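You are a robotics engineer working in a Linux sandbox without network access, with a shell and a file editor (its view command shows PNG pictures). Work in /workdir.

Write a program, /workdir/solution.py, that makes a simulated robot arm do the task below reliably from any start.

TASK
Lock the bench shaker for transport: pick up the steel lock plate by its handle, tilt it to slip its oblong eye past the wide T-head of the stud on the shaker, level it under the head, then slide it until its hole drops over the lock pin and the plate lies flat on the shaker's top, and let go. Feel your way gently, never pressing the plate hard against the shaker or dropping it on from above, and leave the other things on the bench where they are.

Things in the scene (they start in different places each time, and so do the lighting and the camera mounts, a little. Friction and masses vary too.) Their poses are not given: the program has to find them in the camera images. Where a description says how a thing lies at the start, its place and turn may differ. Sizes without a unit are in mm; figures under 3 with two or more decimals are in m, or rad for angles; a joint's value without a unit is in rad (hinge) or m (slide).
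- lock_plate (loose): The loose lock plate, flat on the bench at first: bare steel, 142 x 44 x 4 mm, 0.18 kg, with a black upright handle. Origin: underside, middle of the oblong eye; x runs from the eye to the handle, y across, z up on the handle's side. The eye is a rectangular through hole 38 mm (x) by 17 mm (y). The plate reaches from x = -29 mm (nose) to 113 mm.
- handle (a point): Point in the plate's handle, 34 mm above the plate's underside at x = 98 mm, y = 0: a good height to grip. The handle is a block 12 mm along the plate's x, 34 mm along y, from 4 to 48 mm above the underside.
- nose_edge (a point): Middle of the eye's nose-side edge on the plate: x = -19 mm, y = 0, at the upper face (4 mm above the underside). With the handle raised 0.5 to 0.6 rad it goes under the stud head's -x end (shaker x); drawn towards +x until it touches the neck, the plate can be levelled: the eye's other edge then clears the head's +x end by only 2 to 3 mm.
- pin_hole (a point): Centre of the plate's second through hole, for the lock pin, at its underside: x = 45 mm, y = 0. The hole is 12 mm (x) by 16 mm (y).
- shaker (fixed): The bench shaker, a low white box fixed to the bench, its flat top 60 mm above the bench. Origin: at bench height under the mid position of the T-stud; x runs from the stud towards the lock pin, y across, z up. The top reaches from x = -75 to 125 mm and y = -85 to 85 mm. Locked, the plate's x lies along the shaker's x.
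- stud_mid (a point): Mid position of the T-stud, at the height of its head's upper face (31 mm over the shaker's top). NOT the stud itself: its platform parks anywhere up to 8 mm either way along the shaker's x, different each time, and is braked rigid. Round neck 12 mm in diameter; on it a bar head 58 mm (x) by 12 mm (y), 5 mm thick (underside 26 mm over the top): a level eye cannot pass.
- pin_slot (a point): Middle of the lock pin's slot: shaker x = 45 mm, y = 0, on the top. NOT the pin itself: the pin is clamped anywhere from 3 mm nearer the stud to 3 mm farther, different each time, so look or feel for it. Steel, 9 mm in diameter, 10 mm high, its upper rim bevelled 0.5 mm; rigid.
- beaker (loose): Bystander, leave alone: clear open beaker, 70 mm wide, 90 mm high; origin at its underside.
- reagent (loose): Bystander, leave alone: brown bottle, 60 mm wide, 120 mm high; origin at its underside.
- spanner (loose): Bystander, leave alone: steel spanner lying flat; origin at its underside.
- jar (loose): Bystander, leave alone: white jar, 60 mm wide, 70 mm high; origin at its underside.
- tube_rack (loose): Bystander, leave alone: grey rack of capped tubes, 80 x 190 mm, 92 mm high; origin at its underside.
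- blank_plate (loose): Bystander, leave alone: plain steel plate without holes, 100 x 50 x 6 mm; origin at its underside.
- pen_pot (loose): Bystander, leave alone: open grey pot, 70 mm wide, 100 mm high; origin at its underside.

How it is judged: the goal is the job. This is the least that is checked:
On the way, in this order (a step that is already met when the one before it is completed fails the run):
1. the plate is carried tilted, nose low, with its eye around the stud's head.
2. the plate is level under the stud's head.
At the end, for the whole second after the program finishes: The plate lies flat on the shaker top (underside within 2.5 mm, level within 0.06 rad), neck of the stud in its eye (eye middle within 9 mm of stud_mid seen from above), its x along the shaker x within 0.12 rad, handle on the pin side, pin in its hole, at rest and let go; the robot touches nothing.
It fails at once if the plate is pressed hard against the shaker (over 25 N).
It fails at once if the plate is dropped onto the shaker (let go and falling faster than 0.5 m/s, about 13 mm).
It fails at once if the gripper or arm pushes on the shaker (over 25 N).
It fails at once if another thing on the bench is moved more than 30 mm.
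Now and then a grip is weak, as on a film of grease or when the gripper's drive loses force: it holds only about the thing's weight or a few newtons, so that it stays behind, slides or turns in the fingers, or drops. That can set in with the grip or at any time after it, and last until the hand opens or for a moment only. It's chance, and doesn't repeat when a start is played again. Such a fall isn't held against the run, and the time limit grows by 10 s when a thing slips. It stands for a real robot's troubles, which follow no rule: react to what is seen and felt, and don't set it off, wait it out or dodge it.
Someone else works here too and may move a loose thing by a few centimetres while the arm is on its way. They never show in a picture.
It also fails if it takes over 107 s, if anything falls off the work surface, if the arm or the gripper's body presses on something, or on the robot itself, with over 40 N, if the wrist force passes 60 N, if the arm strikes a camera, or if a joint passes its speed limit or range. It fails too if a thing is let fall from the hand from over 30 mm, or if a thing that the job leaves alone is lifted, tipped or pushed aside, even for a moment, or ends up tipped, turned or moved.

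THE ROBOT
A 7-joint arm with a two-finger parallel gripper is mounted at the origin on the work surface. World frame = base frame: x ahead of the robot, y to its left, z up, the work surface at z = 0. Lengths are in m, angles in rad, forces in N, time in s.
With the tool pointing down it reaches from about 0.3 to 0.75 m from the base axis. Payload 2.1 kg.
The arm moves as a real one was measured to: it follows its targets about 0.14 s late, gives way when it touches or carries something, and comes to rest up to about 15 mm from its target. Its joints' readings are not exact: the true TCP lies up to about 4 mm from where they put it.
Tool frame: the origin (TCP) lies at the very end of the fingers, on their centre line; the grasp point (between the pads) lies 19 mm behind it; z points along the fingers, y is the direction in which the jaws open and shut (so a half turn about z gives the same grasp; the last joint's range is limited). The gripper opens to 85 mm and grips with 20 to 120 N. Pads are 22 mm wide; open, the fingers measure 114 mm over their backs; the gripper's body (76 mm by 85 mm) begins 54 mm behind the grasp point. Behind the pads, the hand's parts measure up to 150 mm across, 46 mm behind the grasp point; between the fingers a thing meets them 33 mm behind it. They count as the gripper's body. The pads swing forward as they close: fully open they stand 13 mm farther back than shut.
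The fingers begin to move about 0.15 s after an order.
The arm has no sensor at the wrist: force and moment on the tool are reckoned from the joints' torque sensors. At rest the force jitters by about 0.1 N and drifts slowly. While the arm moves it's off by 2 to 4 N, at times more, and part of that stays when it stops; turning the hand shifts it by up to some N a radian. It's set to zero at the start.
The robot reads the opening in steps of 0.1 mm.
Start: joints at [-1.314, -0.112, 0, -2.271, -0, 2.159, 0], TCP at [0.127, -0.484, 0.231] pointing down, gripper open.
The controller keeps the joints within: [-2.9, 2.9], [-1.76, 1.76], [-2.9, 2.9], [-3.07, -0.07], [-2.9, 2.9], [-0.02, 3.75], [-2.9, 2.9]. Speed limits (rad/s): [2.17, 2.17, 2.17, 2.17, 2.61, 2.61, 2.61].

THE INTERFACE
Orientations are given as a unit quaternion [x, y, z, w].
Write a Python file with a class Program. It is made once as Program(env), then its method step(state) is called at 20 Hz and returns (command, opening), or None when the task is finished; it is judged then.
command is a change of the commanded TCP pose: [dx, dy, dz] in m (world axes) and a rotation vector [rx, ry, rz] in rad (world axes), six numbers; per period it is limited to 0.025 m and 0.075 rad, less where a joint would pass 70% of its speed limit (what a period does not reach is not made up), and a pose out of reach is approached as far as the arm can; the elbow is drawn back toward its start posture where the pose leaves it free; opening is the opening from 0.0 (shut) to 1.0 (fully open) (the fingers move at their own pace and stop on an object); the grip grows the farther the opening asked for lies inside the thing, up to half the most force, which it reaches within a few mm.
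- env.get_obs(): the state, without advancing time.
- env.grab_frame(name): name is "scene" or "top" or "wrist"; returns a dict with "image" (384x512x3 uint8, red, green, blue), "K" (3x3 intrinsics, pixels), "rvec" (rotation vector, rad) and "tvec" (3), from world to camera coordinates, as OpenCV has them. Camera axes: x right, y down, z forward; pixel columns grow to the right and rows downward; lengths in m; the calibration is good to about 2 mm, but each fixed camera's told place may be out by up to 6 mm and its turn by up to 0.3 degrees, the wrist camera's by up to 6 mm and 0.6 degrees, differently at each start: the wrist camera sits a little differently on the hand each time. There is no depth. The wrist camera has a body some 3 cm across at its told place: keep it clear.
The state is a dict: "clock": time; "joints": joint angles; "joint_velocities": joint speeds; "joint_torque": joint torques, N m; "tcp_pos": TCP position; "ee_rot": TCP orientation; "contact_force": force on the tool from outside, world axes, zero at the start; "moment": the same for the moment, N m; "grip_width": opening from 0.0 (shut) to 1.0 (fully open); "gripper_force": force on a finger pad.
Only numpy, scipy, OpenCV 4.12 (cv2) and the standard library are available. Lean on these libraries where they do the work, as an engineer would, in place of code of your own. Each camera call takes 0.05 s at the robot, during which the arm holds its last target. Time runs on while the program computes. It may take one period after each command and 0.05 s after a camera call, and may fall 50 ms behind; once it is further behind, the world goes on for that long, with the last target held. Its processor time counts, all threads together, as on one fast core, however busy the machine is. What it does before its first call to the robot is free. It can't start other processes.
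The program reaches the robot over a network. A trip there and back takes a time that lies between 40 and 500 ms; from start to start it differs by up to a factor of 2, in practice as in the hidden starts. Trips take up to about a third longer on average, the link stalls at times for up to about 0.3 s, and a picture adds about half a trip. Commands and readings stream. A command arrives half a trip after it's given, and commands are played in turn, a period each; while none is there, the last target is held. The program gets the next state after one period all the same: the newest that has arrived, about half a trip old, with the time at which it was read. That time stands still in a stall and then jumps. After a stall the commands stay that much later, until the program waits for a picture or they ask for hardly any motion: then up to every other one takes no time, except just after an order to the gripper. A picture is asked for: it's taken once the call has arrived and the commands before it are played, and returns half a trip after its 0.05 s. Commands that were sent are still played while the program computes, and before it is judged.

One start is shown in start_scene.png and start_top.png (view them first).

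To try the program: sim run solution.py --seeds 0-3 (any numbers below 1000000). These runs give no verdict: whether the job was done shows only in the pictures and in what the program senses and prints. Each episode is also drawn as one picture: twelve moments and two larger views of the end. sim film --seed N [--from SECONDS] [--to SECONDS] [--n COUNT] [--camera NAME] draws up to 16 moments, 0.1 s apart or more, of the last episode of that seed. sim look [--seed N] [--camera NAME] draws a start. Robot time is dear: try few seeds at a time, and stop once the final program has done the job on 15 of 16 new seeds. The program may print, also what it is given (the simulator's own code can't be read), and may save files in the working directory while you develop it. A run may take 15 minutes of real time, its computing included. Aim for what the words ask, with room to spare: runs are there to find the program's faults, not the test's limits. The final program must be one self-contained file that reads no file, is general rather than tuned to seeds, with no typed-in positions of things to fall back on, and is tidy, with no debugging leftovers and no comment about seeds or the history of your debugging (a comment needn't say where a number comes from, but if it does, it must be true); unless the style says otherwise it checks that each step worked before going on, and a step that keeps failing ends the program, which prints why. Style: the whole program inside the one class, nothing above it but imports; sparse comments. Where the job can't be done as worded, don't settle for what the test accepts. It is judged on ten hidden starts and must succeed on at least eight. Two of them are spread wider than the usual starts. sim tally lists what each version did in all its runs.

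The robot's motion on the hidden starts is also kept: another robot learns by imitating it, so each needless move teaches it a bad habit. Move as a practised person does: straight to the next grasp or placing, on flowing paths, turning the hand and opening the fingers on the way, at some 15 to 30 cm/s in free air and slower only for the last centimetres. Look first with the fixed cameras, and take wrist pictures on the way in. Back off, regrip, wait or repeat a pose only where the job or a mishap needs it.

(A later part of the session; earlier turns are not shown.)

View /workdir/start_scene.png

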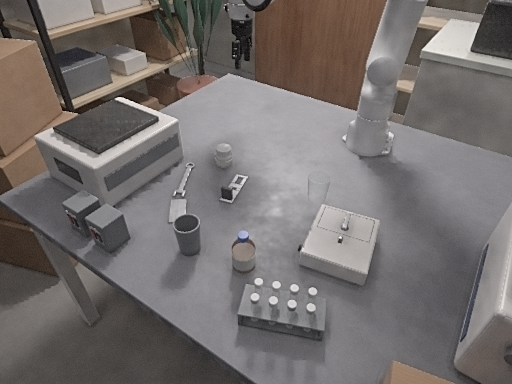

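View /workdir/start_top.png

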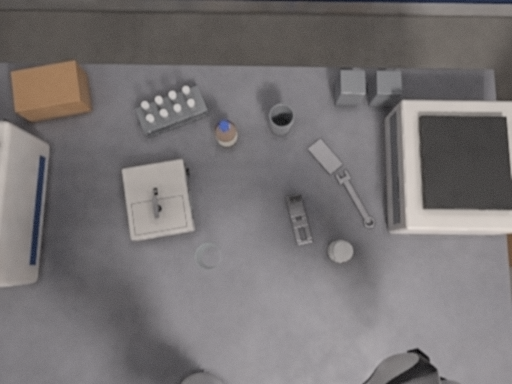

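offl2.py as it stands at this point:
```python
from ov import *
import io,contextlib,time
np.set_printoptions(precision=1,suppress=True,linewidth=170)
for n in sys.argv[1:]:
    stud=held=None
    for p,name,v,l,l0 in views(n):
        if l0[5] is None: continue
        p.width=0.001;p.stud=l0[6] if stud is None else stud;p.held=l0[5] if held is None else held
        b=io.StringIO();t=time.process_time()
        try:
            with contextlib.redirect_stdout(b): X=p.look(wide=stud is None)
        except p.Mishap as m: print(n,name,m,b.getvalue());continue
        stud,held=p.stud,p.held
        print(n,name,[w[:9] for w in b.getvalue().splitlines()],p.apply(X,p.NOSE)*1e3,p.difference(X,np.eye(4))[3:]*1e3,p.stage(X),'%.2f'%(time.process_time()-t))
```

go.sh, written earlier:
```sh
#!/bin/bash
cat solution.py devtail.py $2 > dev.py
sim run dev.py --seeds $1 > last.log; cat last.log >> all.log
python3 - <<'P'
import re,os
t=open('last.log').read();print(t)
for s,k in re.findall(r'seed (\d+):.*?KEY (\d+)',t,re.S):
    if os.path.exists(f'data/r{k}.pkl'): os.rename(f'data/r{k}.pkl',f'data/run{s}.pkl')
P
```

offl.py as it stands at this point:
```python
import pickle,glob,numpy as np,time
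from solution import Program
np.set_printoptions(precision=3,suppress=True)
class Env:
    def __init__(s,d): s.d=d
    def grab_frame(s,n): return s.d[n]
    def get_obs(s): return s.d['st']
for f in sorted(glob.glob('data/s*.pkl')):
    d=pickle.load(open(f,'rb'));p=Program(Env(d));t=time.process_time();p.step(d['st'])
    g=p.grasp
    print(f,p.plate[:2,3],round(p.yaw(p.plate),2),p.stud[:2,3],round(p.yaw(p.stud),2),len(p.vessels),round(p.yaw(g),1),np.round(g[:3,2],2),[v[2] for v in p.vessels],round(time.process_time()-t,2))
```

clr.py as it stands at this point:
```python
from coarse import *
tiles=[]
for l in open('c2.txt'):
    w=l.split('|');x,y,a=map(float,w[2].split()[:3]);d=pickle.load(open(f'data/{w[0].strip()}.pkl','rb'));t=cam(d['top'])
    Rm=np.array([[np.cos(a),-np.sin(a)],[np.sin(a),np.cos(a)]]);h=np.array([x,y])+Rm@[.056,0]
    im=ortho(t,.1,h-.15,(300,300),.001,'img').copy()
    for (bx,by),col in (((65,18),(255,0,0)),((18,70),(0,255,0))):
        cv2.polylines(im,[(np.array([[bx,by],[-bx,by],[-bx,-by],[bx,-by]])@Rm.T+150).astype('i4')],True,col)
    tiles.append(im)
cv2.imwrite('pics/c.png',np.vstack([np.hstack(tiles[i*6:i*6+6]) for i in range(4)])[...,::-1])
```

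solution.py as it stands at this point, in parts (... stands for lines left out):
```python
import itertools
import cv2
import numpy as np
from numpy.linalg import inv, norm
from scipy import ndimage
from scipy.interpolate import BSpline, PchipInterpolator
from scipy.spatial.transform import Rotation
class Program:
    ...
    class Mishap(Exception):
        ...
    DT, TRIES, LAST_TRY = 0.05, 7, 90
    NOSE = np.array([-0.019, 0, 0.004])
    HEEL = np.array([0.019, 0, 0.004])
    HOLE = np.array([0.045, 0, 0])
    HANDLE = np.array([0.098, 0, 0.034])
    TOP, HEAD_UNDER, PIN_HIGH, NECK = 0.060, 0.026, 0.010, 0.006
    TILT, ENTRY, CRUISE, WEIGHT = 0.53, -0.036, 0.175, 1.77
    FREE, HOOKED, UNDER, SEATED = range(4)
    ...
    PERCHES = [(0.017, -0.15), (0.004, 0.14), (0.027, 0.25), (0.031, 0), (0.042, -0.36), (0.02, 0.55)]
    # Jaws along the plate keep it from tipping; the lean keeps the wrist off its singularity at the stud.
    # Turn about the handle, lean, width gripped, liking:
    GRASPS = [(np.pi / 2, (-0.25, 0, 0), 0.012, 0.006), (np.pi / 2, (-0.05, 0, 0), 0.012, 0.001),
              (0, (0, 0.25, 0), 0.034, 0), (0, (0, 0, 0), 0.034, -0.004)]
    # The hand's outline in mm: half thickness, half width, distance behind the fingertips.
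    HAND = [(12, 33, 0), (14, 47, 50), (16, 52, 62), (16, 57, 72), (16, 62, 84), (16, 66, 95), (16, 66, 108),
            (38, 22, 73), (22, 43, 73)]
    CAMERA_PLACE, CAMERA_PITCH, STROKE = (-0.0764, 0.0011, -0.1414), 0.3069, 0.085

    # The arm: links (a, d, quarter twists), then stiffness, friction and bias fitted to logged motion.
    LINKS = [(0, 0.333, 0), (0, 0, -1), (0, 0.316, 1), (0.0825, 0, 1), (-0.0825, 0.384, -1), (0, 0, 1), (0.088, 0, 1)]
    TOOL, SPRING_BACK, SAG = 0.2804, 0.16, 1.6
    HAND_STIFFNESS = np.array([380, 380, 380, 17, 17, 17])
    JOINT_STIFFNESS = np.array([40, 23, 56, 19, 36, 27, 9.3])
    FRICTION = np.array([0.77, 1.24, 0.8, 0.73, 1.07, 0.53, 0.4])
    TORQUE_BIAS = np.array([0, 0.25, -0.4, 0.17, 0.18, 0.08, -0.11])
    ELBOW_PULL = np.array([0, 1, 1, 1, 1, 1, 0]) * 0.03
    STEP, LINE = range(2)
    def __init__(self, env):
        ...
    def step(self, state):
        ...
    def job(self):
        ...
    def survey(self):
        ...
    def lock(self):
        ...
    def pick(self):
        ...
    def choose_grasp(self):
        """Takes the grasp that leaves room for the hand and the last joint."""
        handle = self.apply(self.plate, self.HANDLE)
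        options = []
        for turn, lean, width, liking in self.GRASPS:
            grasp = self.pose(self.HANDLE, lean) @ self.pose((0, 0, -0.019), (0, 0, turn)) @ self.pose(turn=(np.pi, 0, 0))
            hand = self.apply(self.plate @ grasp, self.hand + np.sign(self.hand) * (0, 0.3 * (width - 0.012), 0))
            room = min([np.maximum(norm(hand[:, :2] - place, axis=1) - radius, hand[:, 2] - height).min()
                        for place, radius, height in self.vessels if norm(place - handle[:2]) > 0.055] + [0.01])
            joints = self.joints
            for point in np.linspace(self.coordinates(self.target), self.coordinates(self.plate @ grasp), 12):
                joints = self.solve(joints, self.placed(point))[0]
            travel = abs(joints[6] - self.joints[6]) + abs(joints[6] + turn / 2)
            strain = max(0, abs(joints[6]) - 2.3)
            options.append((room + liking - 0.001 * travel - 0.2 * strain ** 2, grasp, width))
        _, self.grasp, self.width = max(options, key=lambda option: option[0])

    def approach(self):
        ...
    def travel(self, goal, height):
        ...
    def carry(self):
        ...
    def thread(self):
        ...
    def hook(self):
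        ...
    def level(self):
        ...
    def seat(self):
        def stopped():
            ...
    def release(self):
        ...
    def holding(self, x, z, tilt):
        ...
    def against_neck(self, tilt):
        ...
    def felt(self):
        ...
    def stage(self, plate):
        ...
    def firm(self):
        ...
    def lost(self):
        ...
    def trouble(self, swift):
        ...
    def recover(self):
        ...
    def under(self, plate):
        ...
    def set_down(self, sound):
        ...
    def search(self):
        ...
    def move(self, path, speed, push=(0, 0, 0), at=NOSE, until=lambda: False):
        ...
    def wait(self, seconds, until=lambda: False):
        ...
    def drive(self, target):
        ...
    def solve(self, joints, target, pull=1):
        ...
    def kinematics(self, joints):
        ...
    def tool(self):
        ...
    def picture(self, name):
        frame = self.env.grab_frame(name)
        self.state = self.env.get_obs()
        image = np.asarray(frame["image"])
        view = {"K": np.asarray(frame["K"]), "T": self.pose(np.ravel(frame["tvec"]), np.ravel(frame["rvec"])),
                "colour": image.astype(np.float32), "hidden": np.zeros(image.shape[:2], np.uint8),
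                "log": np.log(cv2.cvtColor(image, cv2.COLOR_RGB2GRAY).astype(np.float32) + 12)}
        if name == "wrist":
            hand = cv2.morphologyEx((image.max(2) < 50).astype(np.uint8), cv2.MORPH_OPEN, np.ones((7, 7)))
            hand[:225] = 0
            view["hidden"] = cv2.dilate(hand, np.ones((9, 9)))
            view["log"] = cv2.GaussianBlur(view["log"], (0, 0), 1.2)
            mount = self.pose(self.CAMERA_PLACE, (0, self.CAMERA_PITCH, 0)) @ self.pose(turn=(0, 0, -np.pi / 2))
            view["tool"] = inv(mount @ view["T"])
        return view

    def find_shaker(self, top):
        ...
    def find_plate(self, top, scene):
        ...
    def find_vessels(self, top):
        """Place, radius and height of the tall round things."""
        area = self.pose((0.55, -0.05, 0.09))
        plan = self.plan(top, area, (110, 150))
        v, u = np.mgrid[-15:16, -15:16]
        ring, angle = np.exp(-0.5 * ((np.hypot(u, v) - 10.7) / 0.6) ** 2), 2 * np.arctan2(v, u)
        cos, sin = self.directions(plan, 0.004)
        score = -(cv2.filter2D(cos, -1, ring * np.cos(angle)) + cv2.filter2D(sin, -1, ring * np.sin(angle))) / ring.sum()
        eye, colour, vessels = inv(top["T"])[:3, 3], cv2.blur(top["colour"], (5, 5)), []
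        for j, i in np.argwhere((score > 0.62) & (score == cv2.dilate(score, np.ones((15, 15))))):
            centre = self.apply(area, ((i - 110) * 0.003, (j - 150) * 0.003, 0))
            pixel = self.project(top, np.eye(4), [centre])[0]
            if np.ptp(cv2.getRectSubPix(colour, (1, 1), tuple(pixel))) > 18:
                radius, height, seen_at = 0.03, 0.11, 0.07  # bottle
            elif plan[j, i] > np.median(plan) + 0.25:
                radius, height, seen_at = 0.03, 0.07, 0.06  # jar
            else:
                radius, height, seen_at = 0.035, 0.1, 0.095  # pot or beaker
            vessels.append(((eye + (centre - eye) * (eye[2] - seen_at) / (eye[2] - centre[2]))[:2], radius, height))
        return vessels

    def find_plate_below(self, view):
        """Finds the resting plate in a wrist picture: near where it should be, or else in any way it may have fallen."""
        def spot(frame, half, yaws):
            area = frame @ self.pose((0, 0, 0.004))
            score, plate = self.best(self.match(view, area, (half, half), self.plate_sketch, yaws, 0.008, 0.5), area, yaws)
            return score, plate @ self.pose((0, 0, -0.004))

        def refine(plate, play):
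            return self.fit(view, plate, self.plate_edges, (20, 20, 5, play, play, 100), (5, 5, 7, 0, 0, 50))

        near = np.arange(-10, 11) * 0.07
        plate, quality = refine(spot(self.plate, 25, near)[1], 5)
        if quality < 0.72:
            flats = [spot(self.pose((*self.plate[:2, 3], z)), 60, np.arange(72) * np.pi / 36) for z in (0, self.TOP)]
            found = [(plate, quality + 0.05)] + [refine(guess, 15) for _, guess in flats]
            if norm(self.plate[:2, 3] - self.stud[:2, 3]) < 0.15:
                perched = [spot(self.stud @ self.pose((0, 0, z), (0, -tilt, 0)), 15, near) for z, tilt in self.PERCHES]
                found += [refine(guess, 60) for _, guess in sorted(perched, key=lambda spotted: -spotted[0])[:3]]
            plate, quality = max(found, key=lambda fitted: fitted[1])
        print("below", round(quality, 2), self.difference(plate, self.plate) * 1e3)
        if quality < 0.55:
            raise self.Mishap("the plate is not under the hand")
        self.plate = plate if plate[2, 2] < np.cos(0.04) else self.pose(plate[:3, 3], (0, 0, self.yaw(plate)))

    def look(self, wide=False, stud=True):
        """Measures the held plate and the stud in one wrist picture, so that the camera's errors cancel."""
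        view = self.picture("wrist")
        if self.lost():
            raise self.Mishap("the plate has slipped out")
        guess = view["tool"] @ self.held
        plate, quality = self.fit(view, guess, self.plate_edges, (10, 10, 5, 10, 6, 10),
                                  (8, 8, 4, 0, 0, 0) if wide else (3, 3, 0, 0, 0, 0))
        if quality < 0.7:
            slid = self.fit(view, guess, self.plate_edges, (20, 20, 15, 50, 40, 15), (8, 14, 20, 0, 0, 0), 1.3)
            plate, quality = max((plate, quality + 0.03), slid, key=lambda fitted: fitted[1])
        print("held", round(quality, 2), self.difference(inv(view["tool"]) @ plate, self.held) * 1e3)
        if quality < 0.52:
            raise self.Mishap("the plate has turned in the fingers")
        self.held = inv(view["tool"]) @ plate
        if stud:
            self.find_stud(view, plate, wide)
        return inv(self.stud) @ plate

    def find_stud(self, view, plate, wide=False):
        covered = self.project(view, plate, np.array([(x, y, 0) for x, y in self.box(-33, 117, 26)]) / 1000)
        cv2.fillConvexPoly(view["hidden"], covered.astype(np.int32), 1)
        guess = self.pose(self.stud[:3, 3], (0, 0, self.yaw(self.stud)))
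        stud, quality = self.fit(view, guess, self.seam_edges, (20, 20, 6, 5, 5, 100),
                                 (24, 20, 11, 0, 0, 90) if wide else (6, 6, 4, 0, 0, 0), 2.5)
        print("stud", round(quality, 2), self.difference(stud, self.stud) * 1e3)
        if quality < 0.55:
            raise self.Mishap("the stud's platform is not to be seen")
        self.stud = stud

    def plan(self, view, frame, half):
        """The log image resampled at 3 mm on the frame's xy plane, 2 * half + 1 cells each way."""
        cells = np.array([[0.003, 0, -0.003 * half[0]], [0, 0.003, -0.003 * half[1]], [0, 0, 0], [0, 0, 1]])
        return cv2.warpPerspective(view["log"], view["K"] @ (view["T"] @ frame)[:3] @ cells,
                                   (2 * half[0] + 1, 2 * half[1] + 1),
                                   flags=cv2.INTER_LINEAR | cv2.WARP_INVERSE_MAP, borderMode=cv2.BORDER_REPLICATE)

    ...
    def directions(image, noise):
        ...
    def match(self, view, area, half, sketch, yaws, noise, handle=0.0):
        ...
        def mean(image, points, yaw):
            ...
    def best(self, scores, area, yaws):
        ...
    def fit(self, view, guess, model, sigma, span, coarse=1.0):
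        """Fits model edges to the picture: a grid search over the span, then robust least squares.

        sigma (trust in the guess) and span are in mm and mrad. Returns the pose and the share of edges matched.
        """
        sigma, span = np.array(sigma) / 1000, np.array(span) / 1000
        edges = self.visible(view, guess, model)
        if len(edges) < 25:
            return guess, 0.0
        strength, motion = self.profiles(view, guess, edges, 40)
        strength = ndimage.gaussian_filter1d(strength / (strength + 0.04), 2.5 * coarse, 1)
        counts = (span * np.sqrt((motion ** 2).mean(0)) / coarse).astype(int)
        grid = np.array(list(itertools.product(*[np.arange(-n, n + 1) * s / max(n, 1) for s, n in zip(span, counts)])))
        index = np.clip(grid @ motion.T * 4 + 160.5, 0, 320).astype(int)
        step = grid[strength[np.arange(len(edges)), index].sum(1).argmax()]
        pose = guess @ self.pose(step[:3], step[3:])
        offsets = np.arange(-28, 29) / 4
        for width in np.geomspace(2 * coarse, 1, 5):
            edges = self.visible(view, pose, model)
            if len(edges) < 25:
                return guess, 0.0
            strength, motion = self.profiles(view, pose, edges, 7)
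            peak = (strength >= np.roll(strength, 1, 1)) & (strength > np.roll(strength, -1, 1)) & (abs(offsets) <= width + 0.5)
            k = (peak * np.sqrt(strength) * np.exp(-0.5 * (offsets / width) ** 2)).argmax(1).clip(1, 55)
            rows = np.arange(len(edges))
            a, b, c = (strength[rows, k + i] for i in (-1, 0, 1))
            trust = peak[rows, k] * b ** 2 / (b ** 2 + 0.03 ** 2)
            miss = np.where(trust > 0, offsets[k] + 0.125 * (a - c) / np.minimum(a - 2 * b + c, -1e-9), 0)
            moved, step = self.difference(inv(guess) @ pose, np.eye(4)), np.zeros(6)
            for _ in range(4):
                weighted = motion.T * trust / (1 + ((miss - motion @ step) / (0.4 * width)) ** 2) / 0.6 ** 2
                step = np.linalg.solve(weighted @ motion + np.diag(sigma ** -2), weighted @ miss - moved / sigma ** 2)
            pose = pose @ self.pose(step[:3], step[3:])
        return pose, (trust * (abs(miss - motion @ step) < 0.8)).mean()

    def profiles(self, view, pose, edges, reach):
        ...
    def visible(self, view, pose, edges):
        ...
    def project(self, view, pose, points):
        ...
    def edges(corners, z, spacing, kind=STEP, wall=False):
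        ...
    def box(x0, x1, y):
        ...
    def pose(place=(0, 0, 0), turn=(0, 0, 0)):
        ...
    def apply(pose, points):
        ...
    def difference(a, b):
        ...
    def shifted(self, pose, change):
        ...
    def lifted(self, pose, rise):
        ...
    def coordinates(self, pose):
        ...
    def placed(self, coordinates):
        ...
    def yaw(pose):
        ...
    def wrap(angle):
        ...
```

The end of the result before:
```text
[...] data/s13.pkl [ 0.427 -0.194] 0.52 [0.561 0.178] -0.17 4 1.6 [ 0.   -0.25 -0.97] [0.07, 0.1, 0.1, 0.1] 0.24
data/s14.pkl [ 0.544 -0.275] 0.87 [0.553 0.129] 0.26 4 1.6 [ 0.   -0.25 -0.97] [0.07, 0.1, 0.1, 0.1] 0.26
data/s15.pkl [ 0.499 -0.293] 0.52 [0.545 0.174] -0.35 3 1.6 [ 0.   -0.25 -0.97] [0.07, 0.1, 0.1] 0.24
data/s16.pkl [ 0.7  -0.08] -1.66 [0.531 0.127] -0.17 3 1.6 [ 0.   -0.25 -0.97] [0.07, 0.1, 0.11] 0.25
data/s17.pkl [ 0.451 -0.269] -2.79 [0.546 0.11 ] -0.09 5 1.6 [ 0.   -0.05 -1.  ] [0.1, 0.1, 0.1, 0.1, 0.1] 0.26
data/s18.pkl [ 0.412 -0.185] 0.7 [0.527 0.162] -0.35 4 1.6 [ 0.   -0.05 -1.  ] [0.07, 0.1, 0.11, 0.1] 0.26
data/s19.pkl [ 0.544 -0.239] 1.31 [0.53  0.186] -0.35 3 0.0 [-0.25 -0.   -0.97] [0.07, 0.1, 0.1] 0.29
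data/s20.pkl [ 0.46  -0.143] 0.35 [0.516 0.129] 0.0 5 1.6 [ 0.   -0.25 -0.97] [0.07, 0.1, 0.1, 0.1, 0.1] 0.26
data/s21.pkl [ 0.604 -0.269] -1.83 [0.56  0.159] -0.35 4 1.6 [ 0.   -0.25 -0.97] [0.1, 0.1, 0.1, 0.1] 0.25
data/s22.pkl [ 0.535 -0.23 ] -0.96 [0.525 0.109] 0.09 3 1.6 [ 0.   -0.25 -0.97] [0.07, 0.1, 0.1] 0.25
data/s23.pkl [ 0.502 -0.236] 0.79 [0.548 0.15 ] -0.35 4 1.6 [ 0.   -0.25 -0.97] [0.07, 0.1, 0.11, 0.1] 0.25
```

```bash
cd /workdir; export OMP_NUM_THREADS=1; python3 - <<'E'
t=open('solution.py').read()
t=t.replace("abs(miss - motion @ step) < 0.8))","abs(miss - motion @ step) < np.where(edges[:, 6] == self.LINE, 1.3, 0.8)))")
t=t.replace('''        if quality < 0.55:
            raise self.Mishap("the stud's''','''        if quality < 0.7:
            raise self.Mishap("the stud's''')
t=t.replace('''            travel = abs(joints[6] - self.joints[6]) + abs(joints[6] + turn / 2)
            strain = max(0, abs(joints[6]) - 2.3)
            options.append((room + liking - 0.001 * travel - 0.2 * strain ** 2, grasp, width))''','''            turning = abs(joints[6] - self.joints[6]) + (joints[6] + turn / 2) ** 2
            strain = max(0, abs(joints[6]) - 2.3)
            options.append((room + liking - 0.001 * turning - 0.2 * strain ** 2, grasp, width))''')
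t=t.replace('''        eye, colour, vessels = inv(top["T"])[:3, 3], cv2.blur(top["colour"], (5, 5)), []
''','''        hue = cv2.dilate(np.ptp(cv2.blur(top["colour"], (3, 3)), axis=2), np.ones((15, 15)))
        eye, vessels = inv(top["T"])[:3, 3], []
''').replace("np.ptp(cv2.getRectSubPix(colour, (1, 1), tuple(pixel))) > 18","cv2.getRectSubPix(hue, (1, 1), tuple(pixel)) > 35").replace("np.median(plan) + 0.25","np.median(plan) + 0.2")
t=t.replace('''        guess = view["tool"] @ self.held
        plate, quality = self.fit(view, guess''','''        guess = view["tool"] @ self.held
        if self.stage(inv(self.stud) @ guess) != self.FREE:
            self.hide(view, self.lifted(self.stud, 0.029), self.box(-31, 31, 8.5))
        plate, quality = self.fit(view, guess''')
t=t.replace('''        covered = self.project(view, plate, np.array([(x, y, 0) for x, y in self.box(-33, 117, 26)]) / 1000)
        cv2.fillConvexPoly(view["hidden"], covered.astype(np.int32), 1)
''','''        self.hide(view, plate, self.box(-33, 117, 26))
''')
t=t.replace('''    def plan(self''','''    def hide(self, view, frame, corners):
        outline = self.project(view, frame, np.c_[corners, np.zeros(len(corners))] / 1000)
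        cv2.fillConvexPoly(view["hidden"], outline.astype(np.int32), 1)

    def plan(self''')
open('solution.py','w').write(t)
E
python3 offl2.py 2 5 6 9 12 14
cat > offl3.py <<'E'
import pickle,glob,numpy as np,cv2
from solution import Program
class Env:
    def __init__(s,d): s.d=d
    def grab_frame(s,n): return s.d[n]
    def get_obs(s): return s.d['st']
T=[]
for f in sorted(glob.glob('data/s*.pkl')):
    d=pickle.load(open(f,'rb'));p=Program(Env(d));p.step(d['st']);v=p.picture('top');Z=3
    im=cv2.resize(d['top']['image'],None,fx=Z,fy=Z,interpolation=cv2.INTER_CUBIC);a=np.linspace(0,6.28,30)
    for c,r,h in p.vessels: cv2.polylines(im,[((p.project(v,np.eye(4),np.c_[c[0]+r*np.cos(a),c[1]+r*np.sin(a),a*0+min(h,.1)])+.5)*Z).astype('i4')],True,{.07:(0,255,0),.1:(255,0,0),.11:(0,0,255)}[h])
    for u in p.project(v,p.plate@p.grasp,p.hand): cv2.circle(im,tuple(((u+.5)*Z).astype(int)),1,(255,255,0),-1)
    im=cv2.resize(im[220:880,520:1180],(300,300),interpolation=cv2.INTER_AREA);T.append(cv2.putText(im,f[6:8]+' %.0f'%(p.width*1e3),(3,15),0,.5,(255,255,255)))
cv2.imwrite('pics/c.png',np.vstack([np.hstack(T[i*6:i*6+6]) for i in range(4)])[...,::-1])
E
python3 offl3.py
```

View /workdir/pics/c.png

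```text
2 wrist:carry ['held 0.89', 'stud 0.97'] [-39.3  -2.3  61.9] [ -14.9 -523.2   14.1] 0 0.07
2 wrist:hook ['held 0.83', 'stud 0.98'] [-6.5 -1.  26.6] [  -3.8 -532.     1.5] 1 0.05
2 wrist:level ['held 0.84', 'stud 0.98'] [-4.9 -1.7 26.1] [-2.2 -3.8 -3.7] 2 0.05
2 wrist:seat ['held 0.79', 'stud 0.98'] [-20.9  -2.2   3.8] [-4.7 -8.1  8.5] 3 0.05
5 wrist:carry ['held 0.84', 'stud 0.97'] [-36.1  -8.8  65.5] [   0.4 -525.    43.1] 0 0.05
5 wrist:hook ['held 0.79', 'stud 0.98'] [-10.2  -2.8  26.5] [  -2.  -525.2   -6.9] 1 0.04
5 wrist:level ['held 0.85', 'stud 0.97'] [-4.9 -2.6 25.6] [-20.9  -6.8   5.3] 2 0.04
5 wrist:seat ['held 0.85', 'stud 0.97'] [-6.6 -1.  12.9] [-16.5  -4.1  -1.7] 2 0.05
6 wrist:carry ['held 0.82', 'stud 0.97'] [-42.1 -11.3  58.2] [   6.2 -523.4   53.4] 0 0.06
6 wrist:hook ['held 0.84', 'stud 0.97'] [-6.2 -2.3 23.8] [  -5.5 -527.5    3. ] 1 0.05
6 wrist:level ['held 0.85', 'stud 0.97'] [-5.7 -2.4 23.5] [-14.2  -9.2  -1.3] 2 0.05
6 wrist:seat ['held 0.81', 'stud 0.97'] [-17.9  -1.7   1. ] [ 2.8  2.7 -0.9] 3 0.04
9 wrist:carry ['held 0.84', 'stud 0.82'] [-37.6  -2.6  61.5] [  10.1 -527.5  -12.4] 0 0.07
9 wrist:hook the stud's platform is not to be seen held 0.9 [ 0.5 -0.   0.4  1.8 -3.4  0.2]
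stud 0.66 [-0.   0.3  0.1  0.3  0.4 -0.4]

9 wrist:level ['held 0.81', 'stud 0.73'] [-4.5 -1.8 26.9] [-6.4 -8.5  3.7] 2 0.05
9 wrist:seat ['held 0.71', 'stud 0.82'] [-24.   -2.    4.9] [ 8.7 -6.  -4.1] 3 0.05
12 wrist:carry ['held 0.84', 'stud 0.81'] [-31.8  -5.   61.8] [   7.7 -535.    -0. ] 0 0.07
12 wrist:hook the stud's platform is not to be seen held 0.83 [-0.1  0.1 -0.3  0.4  9.3  1. ]
stud 0.67 [-0.4 -0.   0.  -2.3  0.4  0.2]

12 wrist:level ['held 0.77', 'stud 0.85'] [-4.  -2.8 24.9] [-29.6 -11.4  11.1] 2 0.05
12 wrist:seat ['held 0.81', 'stud 0.91'] [-15.6  -1.    5. ] [ -8.1  -8.6 -16.7] 3 0.04
14 wrist:carry ['held 0.89', 'stud 0.82'] [-40.3  -5.   64.6] [   6.2 -527.1   14.3] 0 0.07
14 wrist:hook the stud's platform is not to be seen held 0.86 [ 0.2 -0.1  0.4  1.6  4.6 -0.1]
stud 0.7 [-0.2  0.1 -0.1 -1.   0.1 -1.7]

14 wrist:level ['held 0.8 ', 'stud 0.75'] [-4.7 -2.3 26.3] [-6.  -9.8  1.1] 2 0.05
14 wrist:seat ['held 0.83', 'stud 0.78'] [-18.7  -1.3   4.6] [ 9.4 -7.4  2.8] 3 0.05
```

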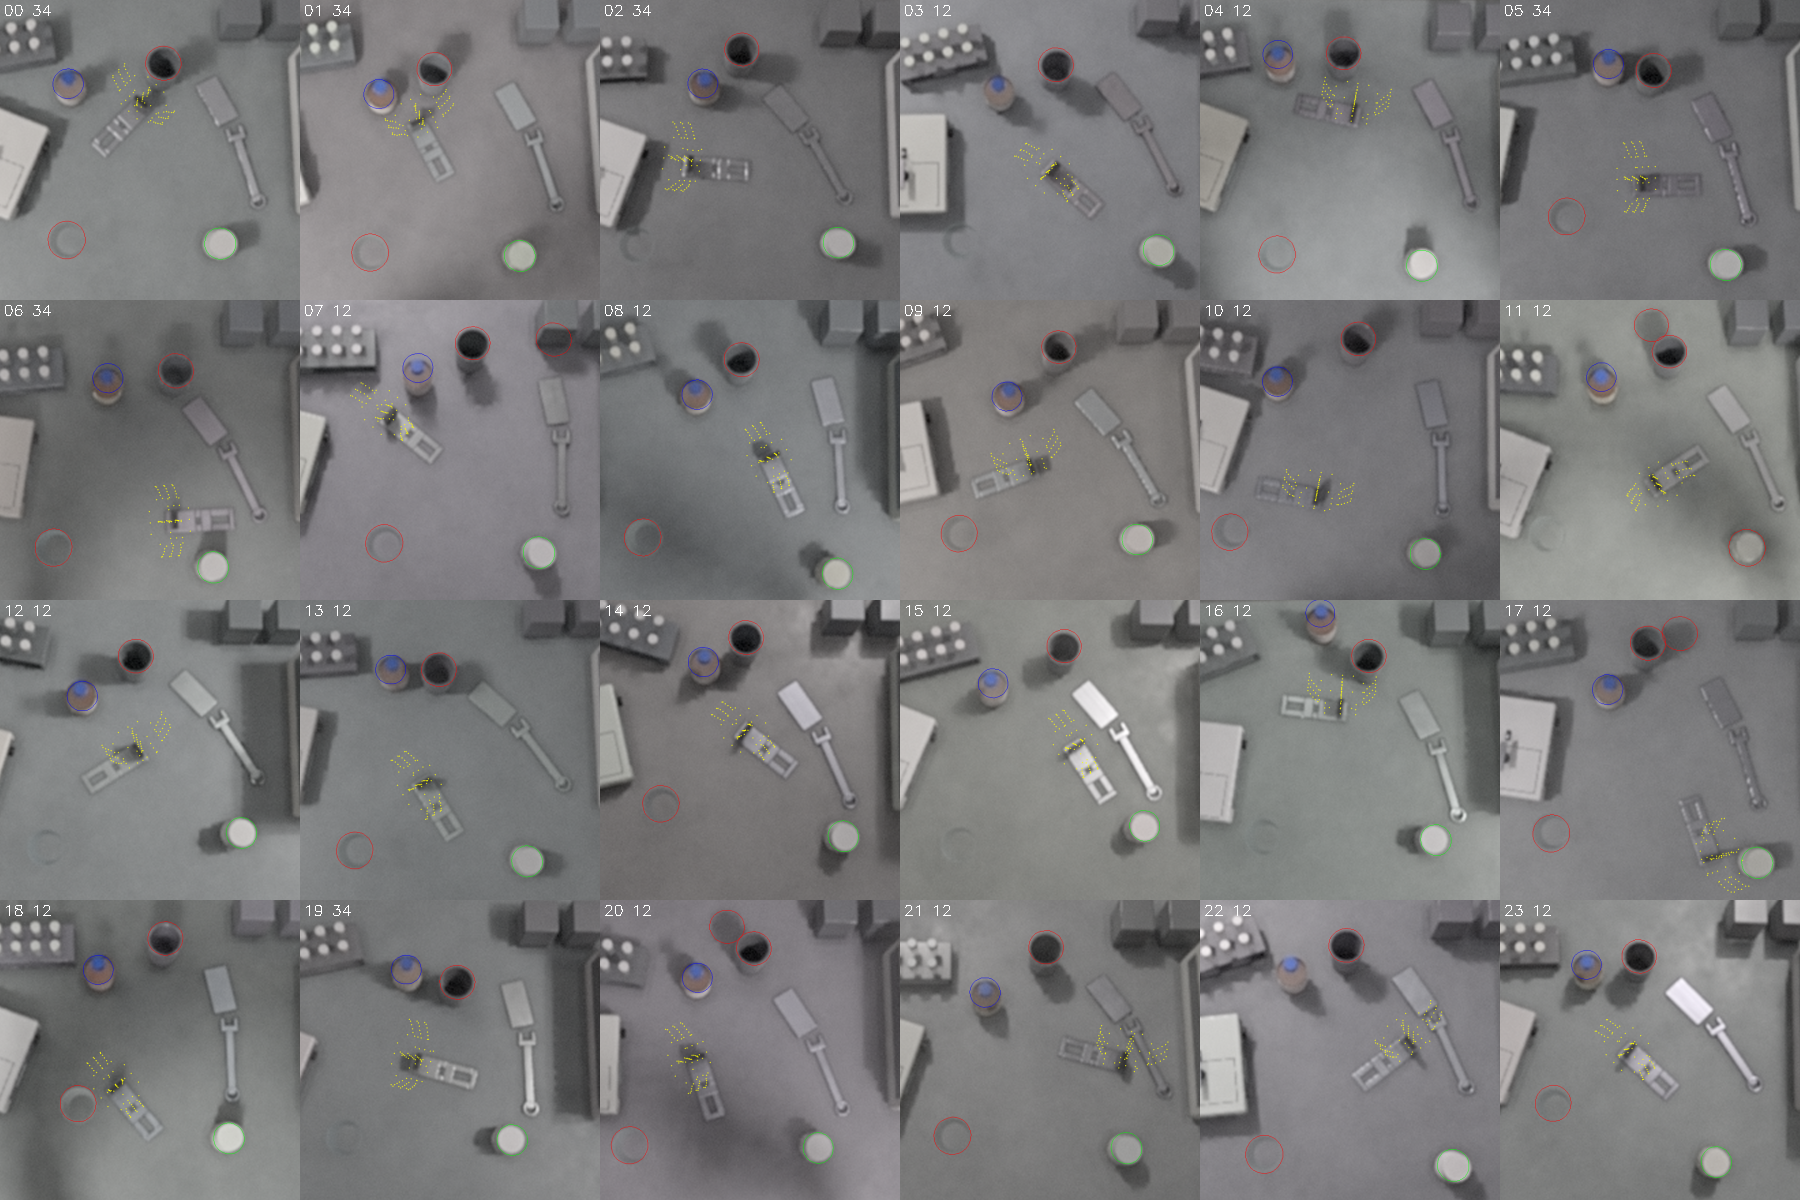

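```bash
cd /workdir; export OMP_NUM_THREADS=1; python3 - <<'E'
t=open('solution.py').read()
a=t.index('            hand = cv2.morphologyEx');b=t.index('            view["log"] = cv2.GaussianBlur')
t=t[:a]+'            cv2.fillConvexPoly(view["hidden"], self.HAND_IN_PICTURE, 1)\n'+t[b:]
t=t.replace("0.3069, 0.085\n","0.3069, 0.085\n    HAND_IN_PICTURE = np.array([(0, 350), (135, 262), (380, 262), (512, 350), (512, 384), (0, 384)], np.int32)\n")
t=t.replace("score > 0.62","score > 0.52")
t=t.replace('''        handle = self.apply(self.plate, self.HANDLE)
        options = []''','''        spine = self.apply(self.plate, np.linspace(self.NOSE, self.HANDLE, 6))[:, :2]
        vessels = [v for v in self.vessels if norm(spine - v[0], axis=1).min() > 0.045]
        options = []''').replace("in self.vessels if norm(place - handle[:2]) > 0.055] + [0.01])","in vessels] + [0.01])")
t=t.replace("        if quality < 0.7:\n            raise self.Mishap(\"the stud's","        if quality < 0.65:\n            raise self.Mishap(\"the stud's")
open('solution.py','w').write(t)
E
python3 offl2.py 9 12 14 | cut -c1-80; python3 offl.py | cut -c6-9,52-| paste - -;  ./go.sh 0,1,5,11,16,17,18,19 | grep -v -e KEY -e drawn
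```

```text
9 wrist:carry ['held 0.84', 'stud 0.96'] [-37.7  -2.4  60.7] [  12.4 -522.3  -12
9 wrist:hook ['held 0.96', 'stud 0.96'] [-6.4 -1.  26.5] [  -3.  -531.    -6.9] 
9 wrist:level ['held 0.84', 'stud 0.97'] [-4.5 -1.6 26.9] [-9.7 -7.7  1.9] 2 0.0
9 wrist:seat ['held 0.75', 'stud 0.96'] [-23.6  -2.    5.6] [ 9.8 -8.  -4.7] 3 0
12 wrist:carry ['held 0.87', 'stud 0.98'] [-31.8  -5.   61.9] [   7.8 -534.4   -
12 wrist:hook ['held 0.86', 'stud 0.98'] [-6.5 -2.8 26.9] [   5.6 -532.8    3.3]
12 wrist:level ['held 0.89', 'stud 0.98'] [-4.2 -2.9 25. ] [-19.   -8.2  20.1] 2
12 wrist:seat ['held 0.81', 'stud 0.98'] [-15.8  -1.    5.1] [-4.3 -0.5 -0.8] 3 
14 wrist:carry ['held 0.91', 'stud 0.96'] [-40.3  -4.9  64.5] [   7.4 -525.4   1
14 wrist:hook ['held 0.9 ', 'stud 0.97'] [-6.9 -0.8 25.7] [   7.8 -531.1    1.1]
14 wrist:level ['held 0.87', 'stud 0.97'] [-4.6 -2.3 26.4] [-1.2 -9.4  1.2] 2 0.
14 wrist:seat ['held 0.87', 'stud 0.97'] [-18.9  -1.3   4.3] [10.4 -6.7  3.5] 3 
s00..44 4 0.0 [ 0. -0. -1.] [0.07, 0.1, 0.11, 0.1] 0.33	s01.5 5 0.0 [ 0. -0. -1.] [0.07, 0.1, 0.1, 0.11, 0.1] 0.28
s02.35 5 0.0 [-0.25 -0.   -0.97] [0.07, 0.1, 0.1, 0.1, 0.11] 0.27	s03. 6 1.6 [ 0.   -0.25 -0.97] [0.1, 0.07, 0.1, 0.1, 0.1, 0.07] 0.27
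s04..35 6 1.6 [ 0.   -0.25 -0.97] [0.07, 0.1, 0.1, 0.1, 0.1, 0.11] 0.27	s05.17 6 0.0 [-0.25 -0.   -0.97] [0.07, 0.1, 0.1, 0.1, 0.11, 0.1] 0.28
s06.09 4 0.0 [-0.25 -0.   -0.97] [0.07, 0.1, 0.11, 0.1] 0.27	s07.26 8 1.6 [ 0.   -0.25 -0.97] [0.1, 0.1, 0.07, 0.1, 0.1, 0.1, 0.11, 0.1] 0.26
s08.7 7 1.6 [ 0.   -0.25 -0.97] [0.07, 0.1, 0.1, 0.1, 0.11, 0.1, 0.1] 0.27	s09.17 4 1.6 [ 0.   -0.25 -0.97] [0.07, 0.1, 0.11, 0.1] 0.26
s10..26 4 1.6 [ 0.   -0.25 -0.97] [0.07, 0.1, 0.11, 0.1] 0.26	s11.35 5 1.6 [ 0.   -0.25 -0.97] [0.1, 0.1, 0.1, 0.1, 0.11] 0.27
s12..26 8 1.6 [ 0.   -0.25 -0.97] [0.07, 0.1, 0.1, 0.1, 0.1, 0.11, 0.1, 0.1] 0.27	s13.17 5 1.6 [ 0.   -0.25 -0.97] [0.07, 0.1, 0.1, 0.11, 0.1] 0.27
s14.6 5 1.6 [ 0.   -0.25 -0.97] [0.07, 0.1, 0.11, 0.1, 0.1] 0.27	s15.35 5 1.6 [ 0.   -0.25 -0.97] [0.07, 0.1, 0.1, 0.11, 0.1] 0.31
s16.7 6 1.6 [ 0.   -0.25 -0.97] [0.07, 0.1, 0.1, 0.11, 0.1, 0.1] 0.34	s17..09 5 1.6 [ 0.   -0.25 -0.97] [0.07, 0.1, 0.1, 0.11, 0.1] 0.28
s18.5 6 1.6 [ 0.   -0.05 -1.  ] [0.07, 0.1, 0.1, 0.11, 0.1, 0.1] 0.3	s19.35 5 0.0 [-0.25 -0.   -0.97] [0.07, 0.1, 0.1, 0.11, 0.1] 0.28
s20. 5 1.6 [ 0.   -0.25 -0.97] [0.07, 0.1, 0.1, 0.11, 0.1] 0.29	s21..35 6 1.6 [ 0.   -0.25 -0.97] [0.1, 0.07, 0.1, 0.1, 0.11, 0.1] 0.31
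s22.09 6 1.6 [ 0.   -0.25 -0.97] [0.1, 0.07, 0.1, 0.1, 0.1, 0.1] 0.3	s23.35 8 1.6 [ 0.   -0.25 -0.97] [0.1, 0.07, 0.1, 0.1, 0.1, 0.11, 0.1, 0.1] 0.32
seed 0: ran (20.45 s, 0.7 s of it while the program computed)
  peaks (forces smoothed over 0.04 s; joint_speed as a share of its limit): {'wrist_N': 8.31, 'joint_speed': 0.44}
  printed:
    below 0.85 [ 3.1  1.7 -1.1  1.5  1.7 17.1]
    held 0.81 [  0.2  -0.2   0.6   5.4  -0.7 -25.8]
    stud 0.98 [ 4.8 -1.8  1.8 -0.8  0.1 49.1]
    8.8 carry nose [-43.9   2.1  53.7] rot [ -15.9 -525.4  -24.2] F [-5.2 -3.8 -7. ] grip 60 32.9
    held 0.83 [ 0.  -0.  -0.4 -1.7  2.1 -0.5]
    stud 0.98 [ 0.   0.6  0.1  0.7 -0.2 -0.4]
    11.1 hook nose [-5.1 -2.4 24.5] rot [  -5.7 -535.1    1.3] F [-9.2 -4.7 -9.6] grip 60 32.9
    held 0.79 [-0.3 -0.1 -0.4 -2.6 -0.3 -1.1]
    stud 0.98 [ 1.7 -1.3 -1.8  0.1  0.1  0.4]
    13.0 level nose [-5.  -2.1 24.7] rot [ -5.7 -28.2  -3.4] F [-9.7 -5.2 -4.7] grip 61 32.9
    held 0.74 [-0.  -0.2 -1.   0.5  2.3  4.8]
    stud 0.98 [-0.4  0.  -0.3 -0.1 -0.4  0.5]
    17.0 seat nose [-23.3  -1.3   3.3] rot [-1.1 -3.8 -4.2] F [-6.6 -5.8 -0.3] grip 61 32.9
    below 0.76 [-0.5 -1.2  1.5  1.   2.8  8.7]
    stud 0.98 [ 0.1 -0.6 -0.1  0.   0.3 -0. ]
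    The shaker is locked.
seed 1: ran (26.44 s, 0.81 s of it while the program computed)
  peaks (forces smoothed over 0.04 s; joint_speed as a share of its limit): {'wrist_N': 6.77, 'joint_speed': 0.41}
  printed:
    below 0.89 [10.1 -7.4 -2.6 -3.   5.9 33.3]
    held 0.71 [ 2.   3.3  4.  -3.   8.9 -1.3]
    stud 0.97 [  8.   -6.1   1.    0.1  -0.5 -36.8]
    9.7 carry nose [-39.5   5.4  52.4] rot [   8.8 -537.9   35.7] F [2.  9.1 1.2] grip 61 32.9
    held 0.75 [-0.3  0.   2.4  0.9  7.2 -3.5]
    stud 0.97 [-0.1  0.2  0.  -0.1  0.3  0.9]
    12.1 hook nose [-5.7 -0.7 24.2] rot [  -1.4 -541.2    4.5] F [-3.3  6.9 -1.7] grip 61 32.9
    held 0.75 [-0.1 -0.3 -2.7 -0.7  3.5  2.7]
    stud 0.97 [ 0.6 -0.3 -2.   0.1 -0.1 -1.2]
    14.2 level nose [-5.3 -1.4 28.1] rot [ -3.4 -32.5  -1.7] F [ 0.4  8.5 -3.9] grip 61 32.9
    held 0.76 [ 5.   0.2  1.7 48.5 40.1 -5.6]
    stud 0.97 [-0.4 -0.2 -0.3  0.2 -0.5  0.2]
    18.0 seat nose [-14.5  -0.9   2.3] rot [ 47.6 -47.8   4.7] F [ 3.3 10.4  3.5] grip 62 32.9
    Try 1, at 18.0 s: the hole did not drop over the pin.
    held 0.78 [-0.2  0.   0.4 -6.   6.8 -0.2]
    18.9 recover nose [-14.3  -1.    2.7] rot [ 41.  -56.2   5.4] F [ 4.4  7.4 -1.3] grip 61 32.9
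    held 0.73 [ 0.4 -0.1  0.4 -5.1  0.2  2.2]
    stud 0.97 [-0.1 -0.1 -0.1 -0.1  0.1  0.5]
    22.8 seat nose [-13.2   1.6   2.7] rot [-0.2 -6.8  0.1] F [4.  9.5 1.7] grip 62 32.9
    below 0.72 [-4.4 -1.9  2.2 -3.7  0.1  2.6]
    stud 0.97 [ 0.4 -0.1 -0.1 -0.1  0.2 -0.2]
    The shaker is locked.
seed 5: ran (23.78 s, 0.6 s of it while the program computed)
  peaks (forces smoothed over 0.04 s; joint_speed as a share of its limit): {'wrist_N': 6.36, 'joint_speed': 0.44}
  printed:
    below 0.88 [-3.8 -1.7 -5.6 -2.1  0.1  6.2]
    held 0.81 [ -1.   -0.1  -1.8  -5.4  -4.3 -19.4]
    stud 0.97 [ -1.5   9.5  -5.1   1.1  -0.5 -16.8]
    11.0 carry nose [-37.   -9.7  62.2] rot [  -1.4 -522.7   47. ] F [-2.7 -3.8 -1.3] grip 60 33.1
    held 0.76 [-0.   0.1 -0.1  0.4 -2.8 -2.5]
    stud 0.98 [ 0.2  0.4  0.1 -0.8  0.5 -0.4]
    13.7 hook nose [-6.5 -0.1 26.2] rot [   0.7 -531.8    2.6] F [-6.3 -4.3 -6.6] grip 60 33.1
    held 0.87 [ 0.  -0.1  0.7 -9.4 -3.9  1.8]
    stud 0.97 [-1.6 -0.5  1.3 -0.8 -0.3 -1.7]
    16.0 level nose [-5.  -1.5 25.2] rot [-14.  -13.2  -0.7] F [-4.6 -3.3 -1.5] grip 60 33.1
    held 0.76 [-0.3 -0.1  0.7 -6.   1.3  2.2]
    stud 0.96 [-0.4 -0.1  0.1  0.5  1.   0.2]
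    20.0 seat nose [-21.   -0.8   2.4] rot [-13.7  -5.6   0.1] F [ 1.7 -3.6  2.7] grip 61 33.1
    below 0.71 [ 1.9 -1.5  5.7  0.9  0.7  4.9]
    stud 0.97 [ 0.  -0.1 -0.1  0.1 -0.5  0.5]
    The shaker is locked.
seed 11: ran (23.91 s, 0.72 s of it while the program computed)
  peaks (forces smoothed over 0.04 s; joint_speed as a share of its limit): {'wrist_N': 6.6, 'joint_speed': 0.43}
  printed:
    below 0.85 [ 5.1 -4.2 -6.2 -1.4 -1.4 48.2]
    held 0.92 [-1.4 -3.2 -1.8  9.  -8.8 -7.3]
    stud 0.98 [ 14.5  10.   -5.8   0.3  -0.1 -26.6]
    10.8 carry nose [-50.3 -15.1  61.3] rot [  -1.4 -522.8    8.8] F [-0.3  4.4 -2.4] grip 59 11.3
    held 0.82 [-0.2  0.1 -0.4 -1.4 -9.1  2.7]
    stud 0.98 [ 0.5 -0.2  0.  -0.3  0.2 -4.5]
    13.6 hook nose [-6.2 -2.3 26.5] rot [  -6.9 -536.5   -0.7] F [-6.3  4.9 -4.8] grip 59 11.3
    held 0.93 [  0.4  -0.4   0.9   8.3 -12.1  -2.4]
    stud 0.98 [-0.9  0.2  2.1 -0.2  0.2  0.5]
    15.8 level nose [-5.4 -2.2 24.3] rot [-16.6  -3.2  -3.7] F [-2.8  5.5 -2.3] grip 59 11.3
    held 0.85 [-0.1 -0.1 -0.4  4.4 -7.7 -2. ]
    stud 0.98 [-0.1 -0.2  0.4  0.5 -0.4 -0.2]
    20.3 seat nose [-29.4  -2.    2.4] rot [-7.4  4.2  3.3] F [0.3 5.6 0. ] grip 59 11.3
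    below 0.75 [ 0.2 -0.9  0.4  1.8  1.  -6. ]
    stud 0.98 [-0.6  0.   0.1  1.6 -0.9 -1.2]
    The shaker is locked.
seed 16: ran (30.04 s, 1.52 s of it while the program computed)
  peaks (forces smoothed over 0.04 s; joint_speed as a share of its limit): {'wrist_N': 7.27, 'joint_speed': 0.5}; upsets: ['lock_plate was moved 20 mm at 3.8 s']
  printed:
    below 0.84 [ 28.2   4.7  -0.1   0.6  -2.6 -54.7]
    held 0.84 [-1.3 -0.6 -1.6  6.8  3.1 -0.3]
    stud 0.97 [-4.5 16.5  1.2  5.4 -0.1 36.7]
    9.6 carry nose [-32.4 -13.6  56.5] rot [  -7.9 -521.7  -43.9] F [ 0.7  7.6 -0.7] grip 59 11.3
    held 0.81 [ 0.  -0.1 -0.3  4.7  3.3 -0. ]
    stud 0.97 [-0.4  0.   0.7 -5.4  0.   0.2]
    12.1 hook nose [-6.2 -2.3 24.9] rot [   9.4 -527.3   -0.6] F [-4.   7.3 -4. ] grip 59 11.3
    held 0.81 [ -0.2   0.3   0.2   0.2 -11.8  -7.5]
    stud 0.97 [ 2.4 -1.   0.   0.2 -0.5 -3.9]
    14.2 level nose [-5.2 -2.9 25.4] rot [-15.9 -29.7   7.6] F [-4.4  8.  -2.8] grip 59 11.3
    held 0.81 [ 0.1 -0.2 -0.1 -2.8  4.6  3.3]
    stud 0.97 [-0.1 -0.3 -0.1  0.2  0.5 -0.5]
    17.1 seat nose [-11.6  -2.2   2.5] rot [ 6.  -6.9 -2. ] F [-1.1  7.2  0.9] grip 60 11.3
    below 0.69 [  0.5   0.5  -3.9  27.1 -80.3  -7.7]
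    stud 0.96 [-0.3  0.2 -0.4  2.5 -3.7 -0.5]
    Try 1, at 18.8 s: the plate does not lie locked.
    below 0.72 [-0.7 -1.1  4.9 -1.3  2.6 -1.2]
    held 0.72 [ 1.5  0.2  3.7  0.8 -9.4 -0.1]
    stud 0.97 [ 0.6  0.1 -0.  -2.8  3.7  0.3]
    26.6 seat nose [-10.3  -2.1   7.1] rot [ -8.1 -11.3   0.7] F [-1.7  7.8  2.4] grip 60 10.8
    below 0.71 [ 0.   0.7 -4.9 -2.9  5.8 16.1]
    stud 0.96 [-0.5  0.2 -1.7  2.6 -2.3  0.5]
    The shaker is locked.
seed 17: ran (81.46 s, 4.75 s of it while the program computed)
  peaks (forces smoothed over 0.04 s; joint_speed as a share of its limit): {'wrist_N': 28.84, 'joint_speed': 0.38}
  printed:
    below 0.9 [  8.2  -8.2   0.7  -0.5  -1.3 -26.5]
    held 0.9 [-0.8  0.1 -2.7 -2.4  8.7  9. ]
    stud 0.89 [  3.3   0.2   1.7   0.4  -0.1 -39.9]
    8.6 carry nose [-42.2  -1.   57.6] rot [  24.7 -534.2   18. ] F [ 0.6 -4.9  0.9] grip 46 11.4
    held 0.92 [-0.3  0.1 -0.7 -5.8 -1.8  2.8]
    stud 0.98 [ 0.1  0.1 -0.  -0.4  0.2 -0.2]
    10.8 hook nose [-6.2 -1.7 27.4] rot [  -1.4 -541.    -0.9] F [-2.6 -5.4 -2.4] grip 46 11.4
    held 0.9 [  1.2  -0.4   3.    5.9  -9.1 -12.5]
    stud 0.98 [ 2.5 -1.   0.8 -0.1  0.  -3.5]
    12.8 level nose [-4.9 -2.3 26.1] rot [-18.6 -25.   17.9] F [-2.5 -5.5  0.1] grip 45 11.3
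    held 0.87 [ 0.6 -0.2  0.7 -0.3 -6.4  4.2]
    stud 0.98 [-0.1 -0.5  0.   0.1 -0.2 -1.5]
    16.4 seat nose [-18.9  -0.2   2.5] rot [-4.9 -6.9 -1.2] F [ 0.7 -3.7  3.8] grip 46 11.3
    below 0.61 [  122.5    75.7   -65.3    19.9     7.6 -1598.7]
    stud 0.84 [-0.1 -0.1 -0.4  1.  -0.4  0.8]
    Try 1, at 18.0 s: the plate does not lie locked.
    below 0.63 [-114.8  -74.8   63.5 -151.3  -32.3 1570.5]
    below 0.72 [ 1.6 -0.5  1.1  0.8  0.7 -2.9]
    held 0.76 [  2.6  -0.2   5.5  -3.6 -13.6   8.1]
    stud 0.98 [-0.2  0.1 -0.  -1.   0.4  0.9]
    30.8 seat nose [-18.3   0.5   7.5] rot [-16.8 -15.5  -7.4] F [-0.7 -5.   8.5] grip 60 10.8
    below 0.78 [  122.6    82.6   -73.8    25.7    -3.6 -1555.4]
    stud 0.84 [ 0.1 -0.  -0.1  0.   0.  -0.1]
    Try 2, at 32.5 s: the plate does not lie locked.
    below 0.71 [-121.4  -79.2   71.5  -10.6    8.6 1539.8]
    below 0.76 [ 0.9 -1.2 -2.9 -1.2 -3.3  0.4]
    below 0.75 [  121.4    78.1   -68.5   -10.2     4.8 -1554.6]
    stud 0.85 [ 0.1  0.1  0.2  0.8 -0.4 -0.5]
    Try 3, at 41.5 s: the plate does not lie locked.
    below 0.68 [-121.7  -77.    67.9 -116.9    3.  1533.1]
    below 0.74 [ 0.3 -1.5 -0.5  0.8  4.5  6.4]
    held 0.84 [ 0.9 -0.1  2.1  0.8 -4.3  8.9]
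    stud 0.98 [-0.  -0.1  0.  -0.8  0.4 -1.1]
    54.2 seat nose [-18.3  -0.7   7.3] rot [ -8.3 -10.   -7.5] F [-0.6 -3.6  7.7] grip 59 11.0
    below 0.79 [  122.4    81.4   -69.8    15.9    -1.4 -1559.2]
    stud 0.84 [-0.   0.  -0.2 -0.   0.1  1.6]
    Try 4, at 55.9 s: the plate does not lie locked.
    below 0.71 [-121.3  -77.5   67.7  -10.1   -1.3 1540.2]
    below 0.74 [  1.7  -0.8  -4.9 -40.  -82.9 -15.4]
    held 0.78 [ 2.1 -1.2  2.7  7.5 -9.2  5. ]
    stud 0.98 [-0.1  0.1  0.  -0.2  0.1 -0.3]
    67.7 seat nose [-17.4   0.4   4.8] rot [-3.6 -7.9 -4.7] F [-0.5 -5.2  7.2] grip 59 11.0
    below 0.54 [  128.7    79.5   -62.5    12.6     2.1 -1639.2]
    Try 5, at 69.4 s: the plate is not under the hand.
    below 0.68 [-26.4   0.6   7.6   1.7  -3.9   1.4]
    Try 6, at 73.6 s: the fingers missed the handle.
    below 0.54 [ 18.   -9.9  28.2  13.2 400.9 117.4]
    below 0.76 [ 26.8  -1.3 -10.    0.2  -2.1  -0.9]
    below 0.72 [  121.1    82.5   -67.5     2.5     1.8 -1567.5]
    stud 0.85 [ 0.2 -0.1  0.1  1.  -0.5 -0.5]
    Try 7, at 79.7 s: the plate does not lie locked.
    Giving up: the shaker is not locked.
seed 18: ran (22.61 s, 0.39 s of it while the program computed)
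  peaks (forces smoothed over 0.04 s; joint_speed as a share of its limit): {'wrist_N': 7.16, 'joint_speed': 0.47}; upsets: ['lock_plate was moved 35 mm at 4.0 s']
  printed:
    below 0.82 [26.4 20.1 -0.3 -5.1  0.7 29.3]
    held 0.9 [ -0.5  -2.1  -2.8   3.7 -12.3   3.3]
    stud 0.97 [-2.5 10.6  0.7  4.9 -0.9  8. ]
    11.1 carry nose [-35.5  -9.   57.4] rot [ -16.6 -524.7  -10.2] F [ 7.1 -3.2  0.8] grip 59 11.3
    held 0.85 [-0.  -0.  -0.3  2.2  0.6  0.1]
    stud 0.98 [-0.4  0.2  0.6 -4.8  1.1  1. ]
    13.6 hook nose [-6.3 -0.3 25.6] rot [   5.3 -530.4   -2.2] F [ 1.  -5.4 -1.7] grip 59 11.3
    held 0.83 [ 0.1  0.1  0.1 -0.4 -0.5  0.5]
    stud 0.97 [ 2.3 -1.2  1.2 -0.6 -0.7 -3.8]
    15.7 level nose [-5.1 -1.6 25.7] rot [ -2.2 -28.4  -1.6] F [ 1.4 -3.3 -0.1] grip 59 11.3
    held 0.89 [-0.3 -0.1 -0.5  2.5 -3.1 -1.2]
    stud 0.97 [-0.4 -0.2 -0.2 -1.9 -0.4  2.4]
    19.3 seat nose [-17.7  -0.1   3.8] rot [1.4 0.2 0.2] F [ 5.4 -2.3  3.1] grip 60 11.3
    below 0.74 [ 0.4 -0.2  0.1  0.5 -1.1 -3.2]
    stud 0.97 [ 0.1  0.1 -0.1  2.2 -0.9 -1.8]
    The shaker is locked.
seed 19: ran (21.86 s, 0.39 s of it while the program computed)
  peaks (forces smoothed over 0.04 s; joint_speed as a share of its limit): {'wrist_N': 6.32, 'joint_speed': 0.46}
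  printed:
    below 0.81 [ 1.   1.1 -3.3  1.   0.  -9.5]
    held 0.92 [-0.3 -0.1 -1.5  2.2 -6.6 21.8]
    stud 0.97 [  1.2  -1.6  -0.8   1.3   1.7 -14.9]
    9.8 carry nose [-41.2   1.4  57.9] rot [   4.8 -522.3    0.5] F [-1.   1.6 -3.7] grip 60 32.9
    held 0.87 [-0.1 -0.1 -0.8  5.5 -5.   1.1]
    stud 0.98 [ 0.2  0.5  0.5 -0.8 -0.9 -0.7]
    12.2 hook nose [-6.3 -0.7 26.6] rot [   5.1 -528.3    0.1] F [-4.1  0.8 -4.4] grip 60 32.9
    held 0.83 [ 0.1  0.3  1.1 -3.7 -3.4  2. ]
    stud 0.98 [ 0.1 -0.8 -1.2 -0.3 -0.1 -1. ]
    14.2 level nose [-4.8 -2.7 25.7] rot [ -6.9 -24.   -3.4] F [-4.5  0.3 -4.6] grip 60 32.9
    held 0.79 [-0.5 -0.2 -1.1  3.2 -3.1  2.4]
    stud 0.98 [-0.1 -0.2 -0.2  0.1  0.6  1.1]
    18.6 seat nose [-23.8  -1.4   4.1] rot [-0.7 -8.8 -0.5] F [-2.   0.   0.8] grip 61 32.9
    below 0.73 [-0.2 -0.3  0.4  1.5  3.7  5.8]
    stud 0.98 [-0.5 -0.   0.6 -0.2  1.4 -0.3]
    The shaker is locked.
8 run
```

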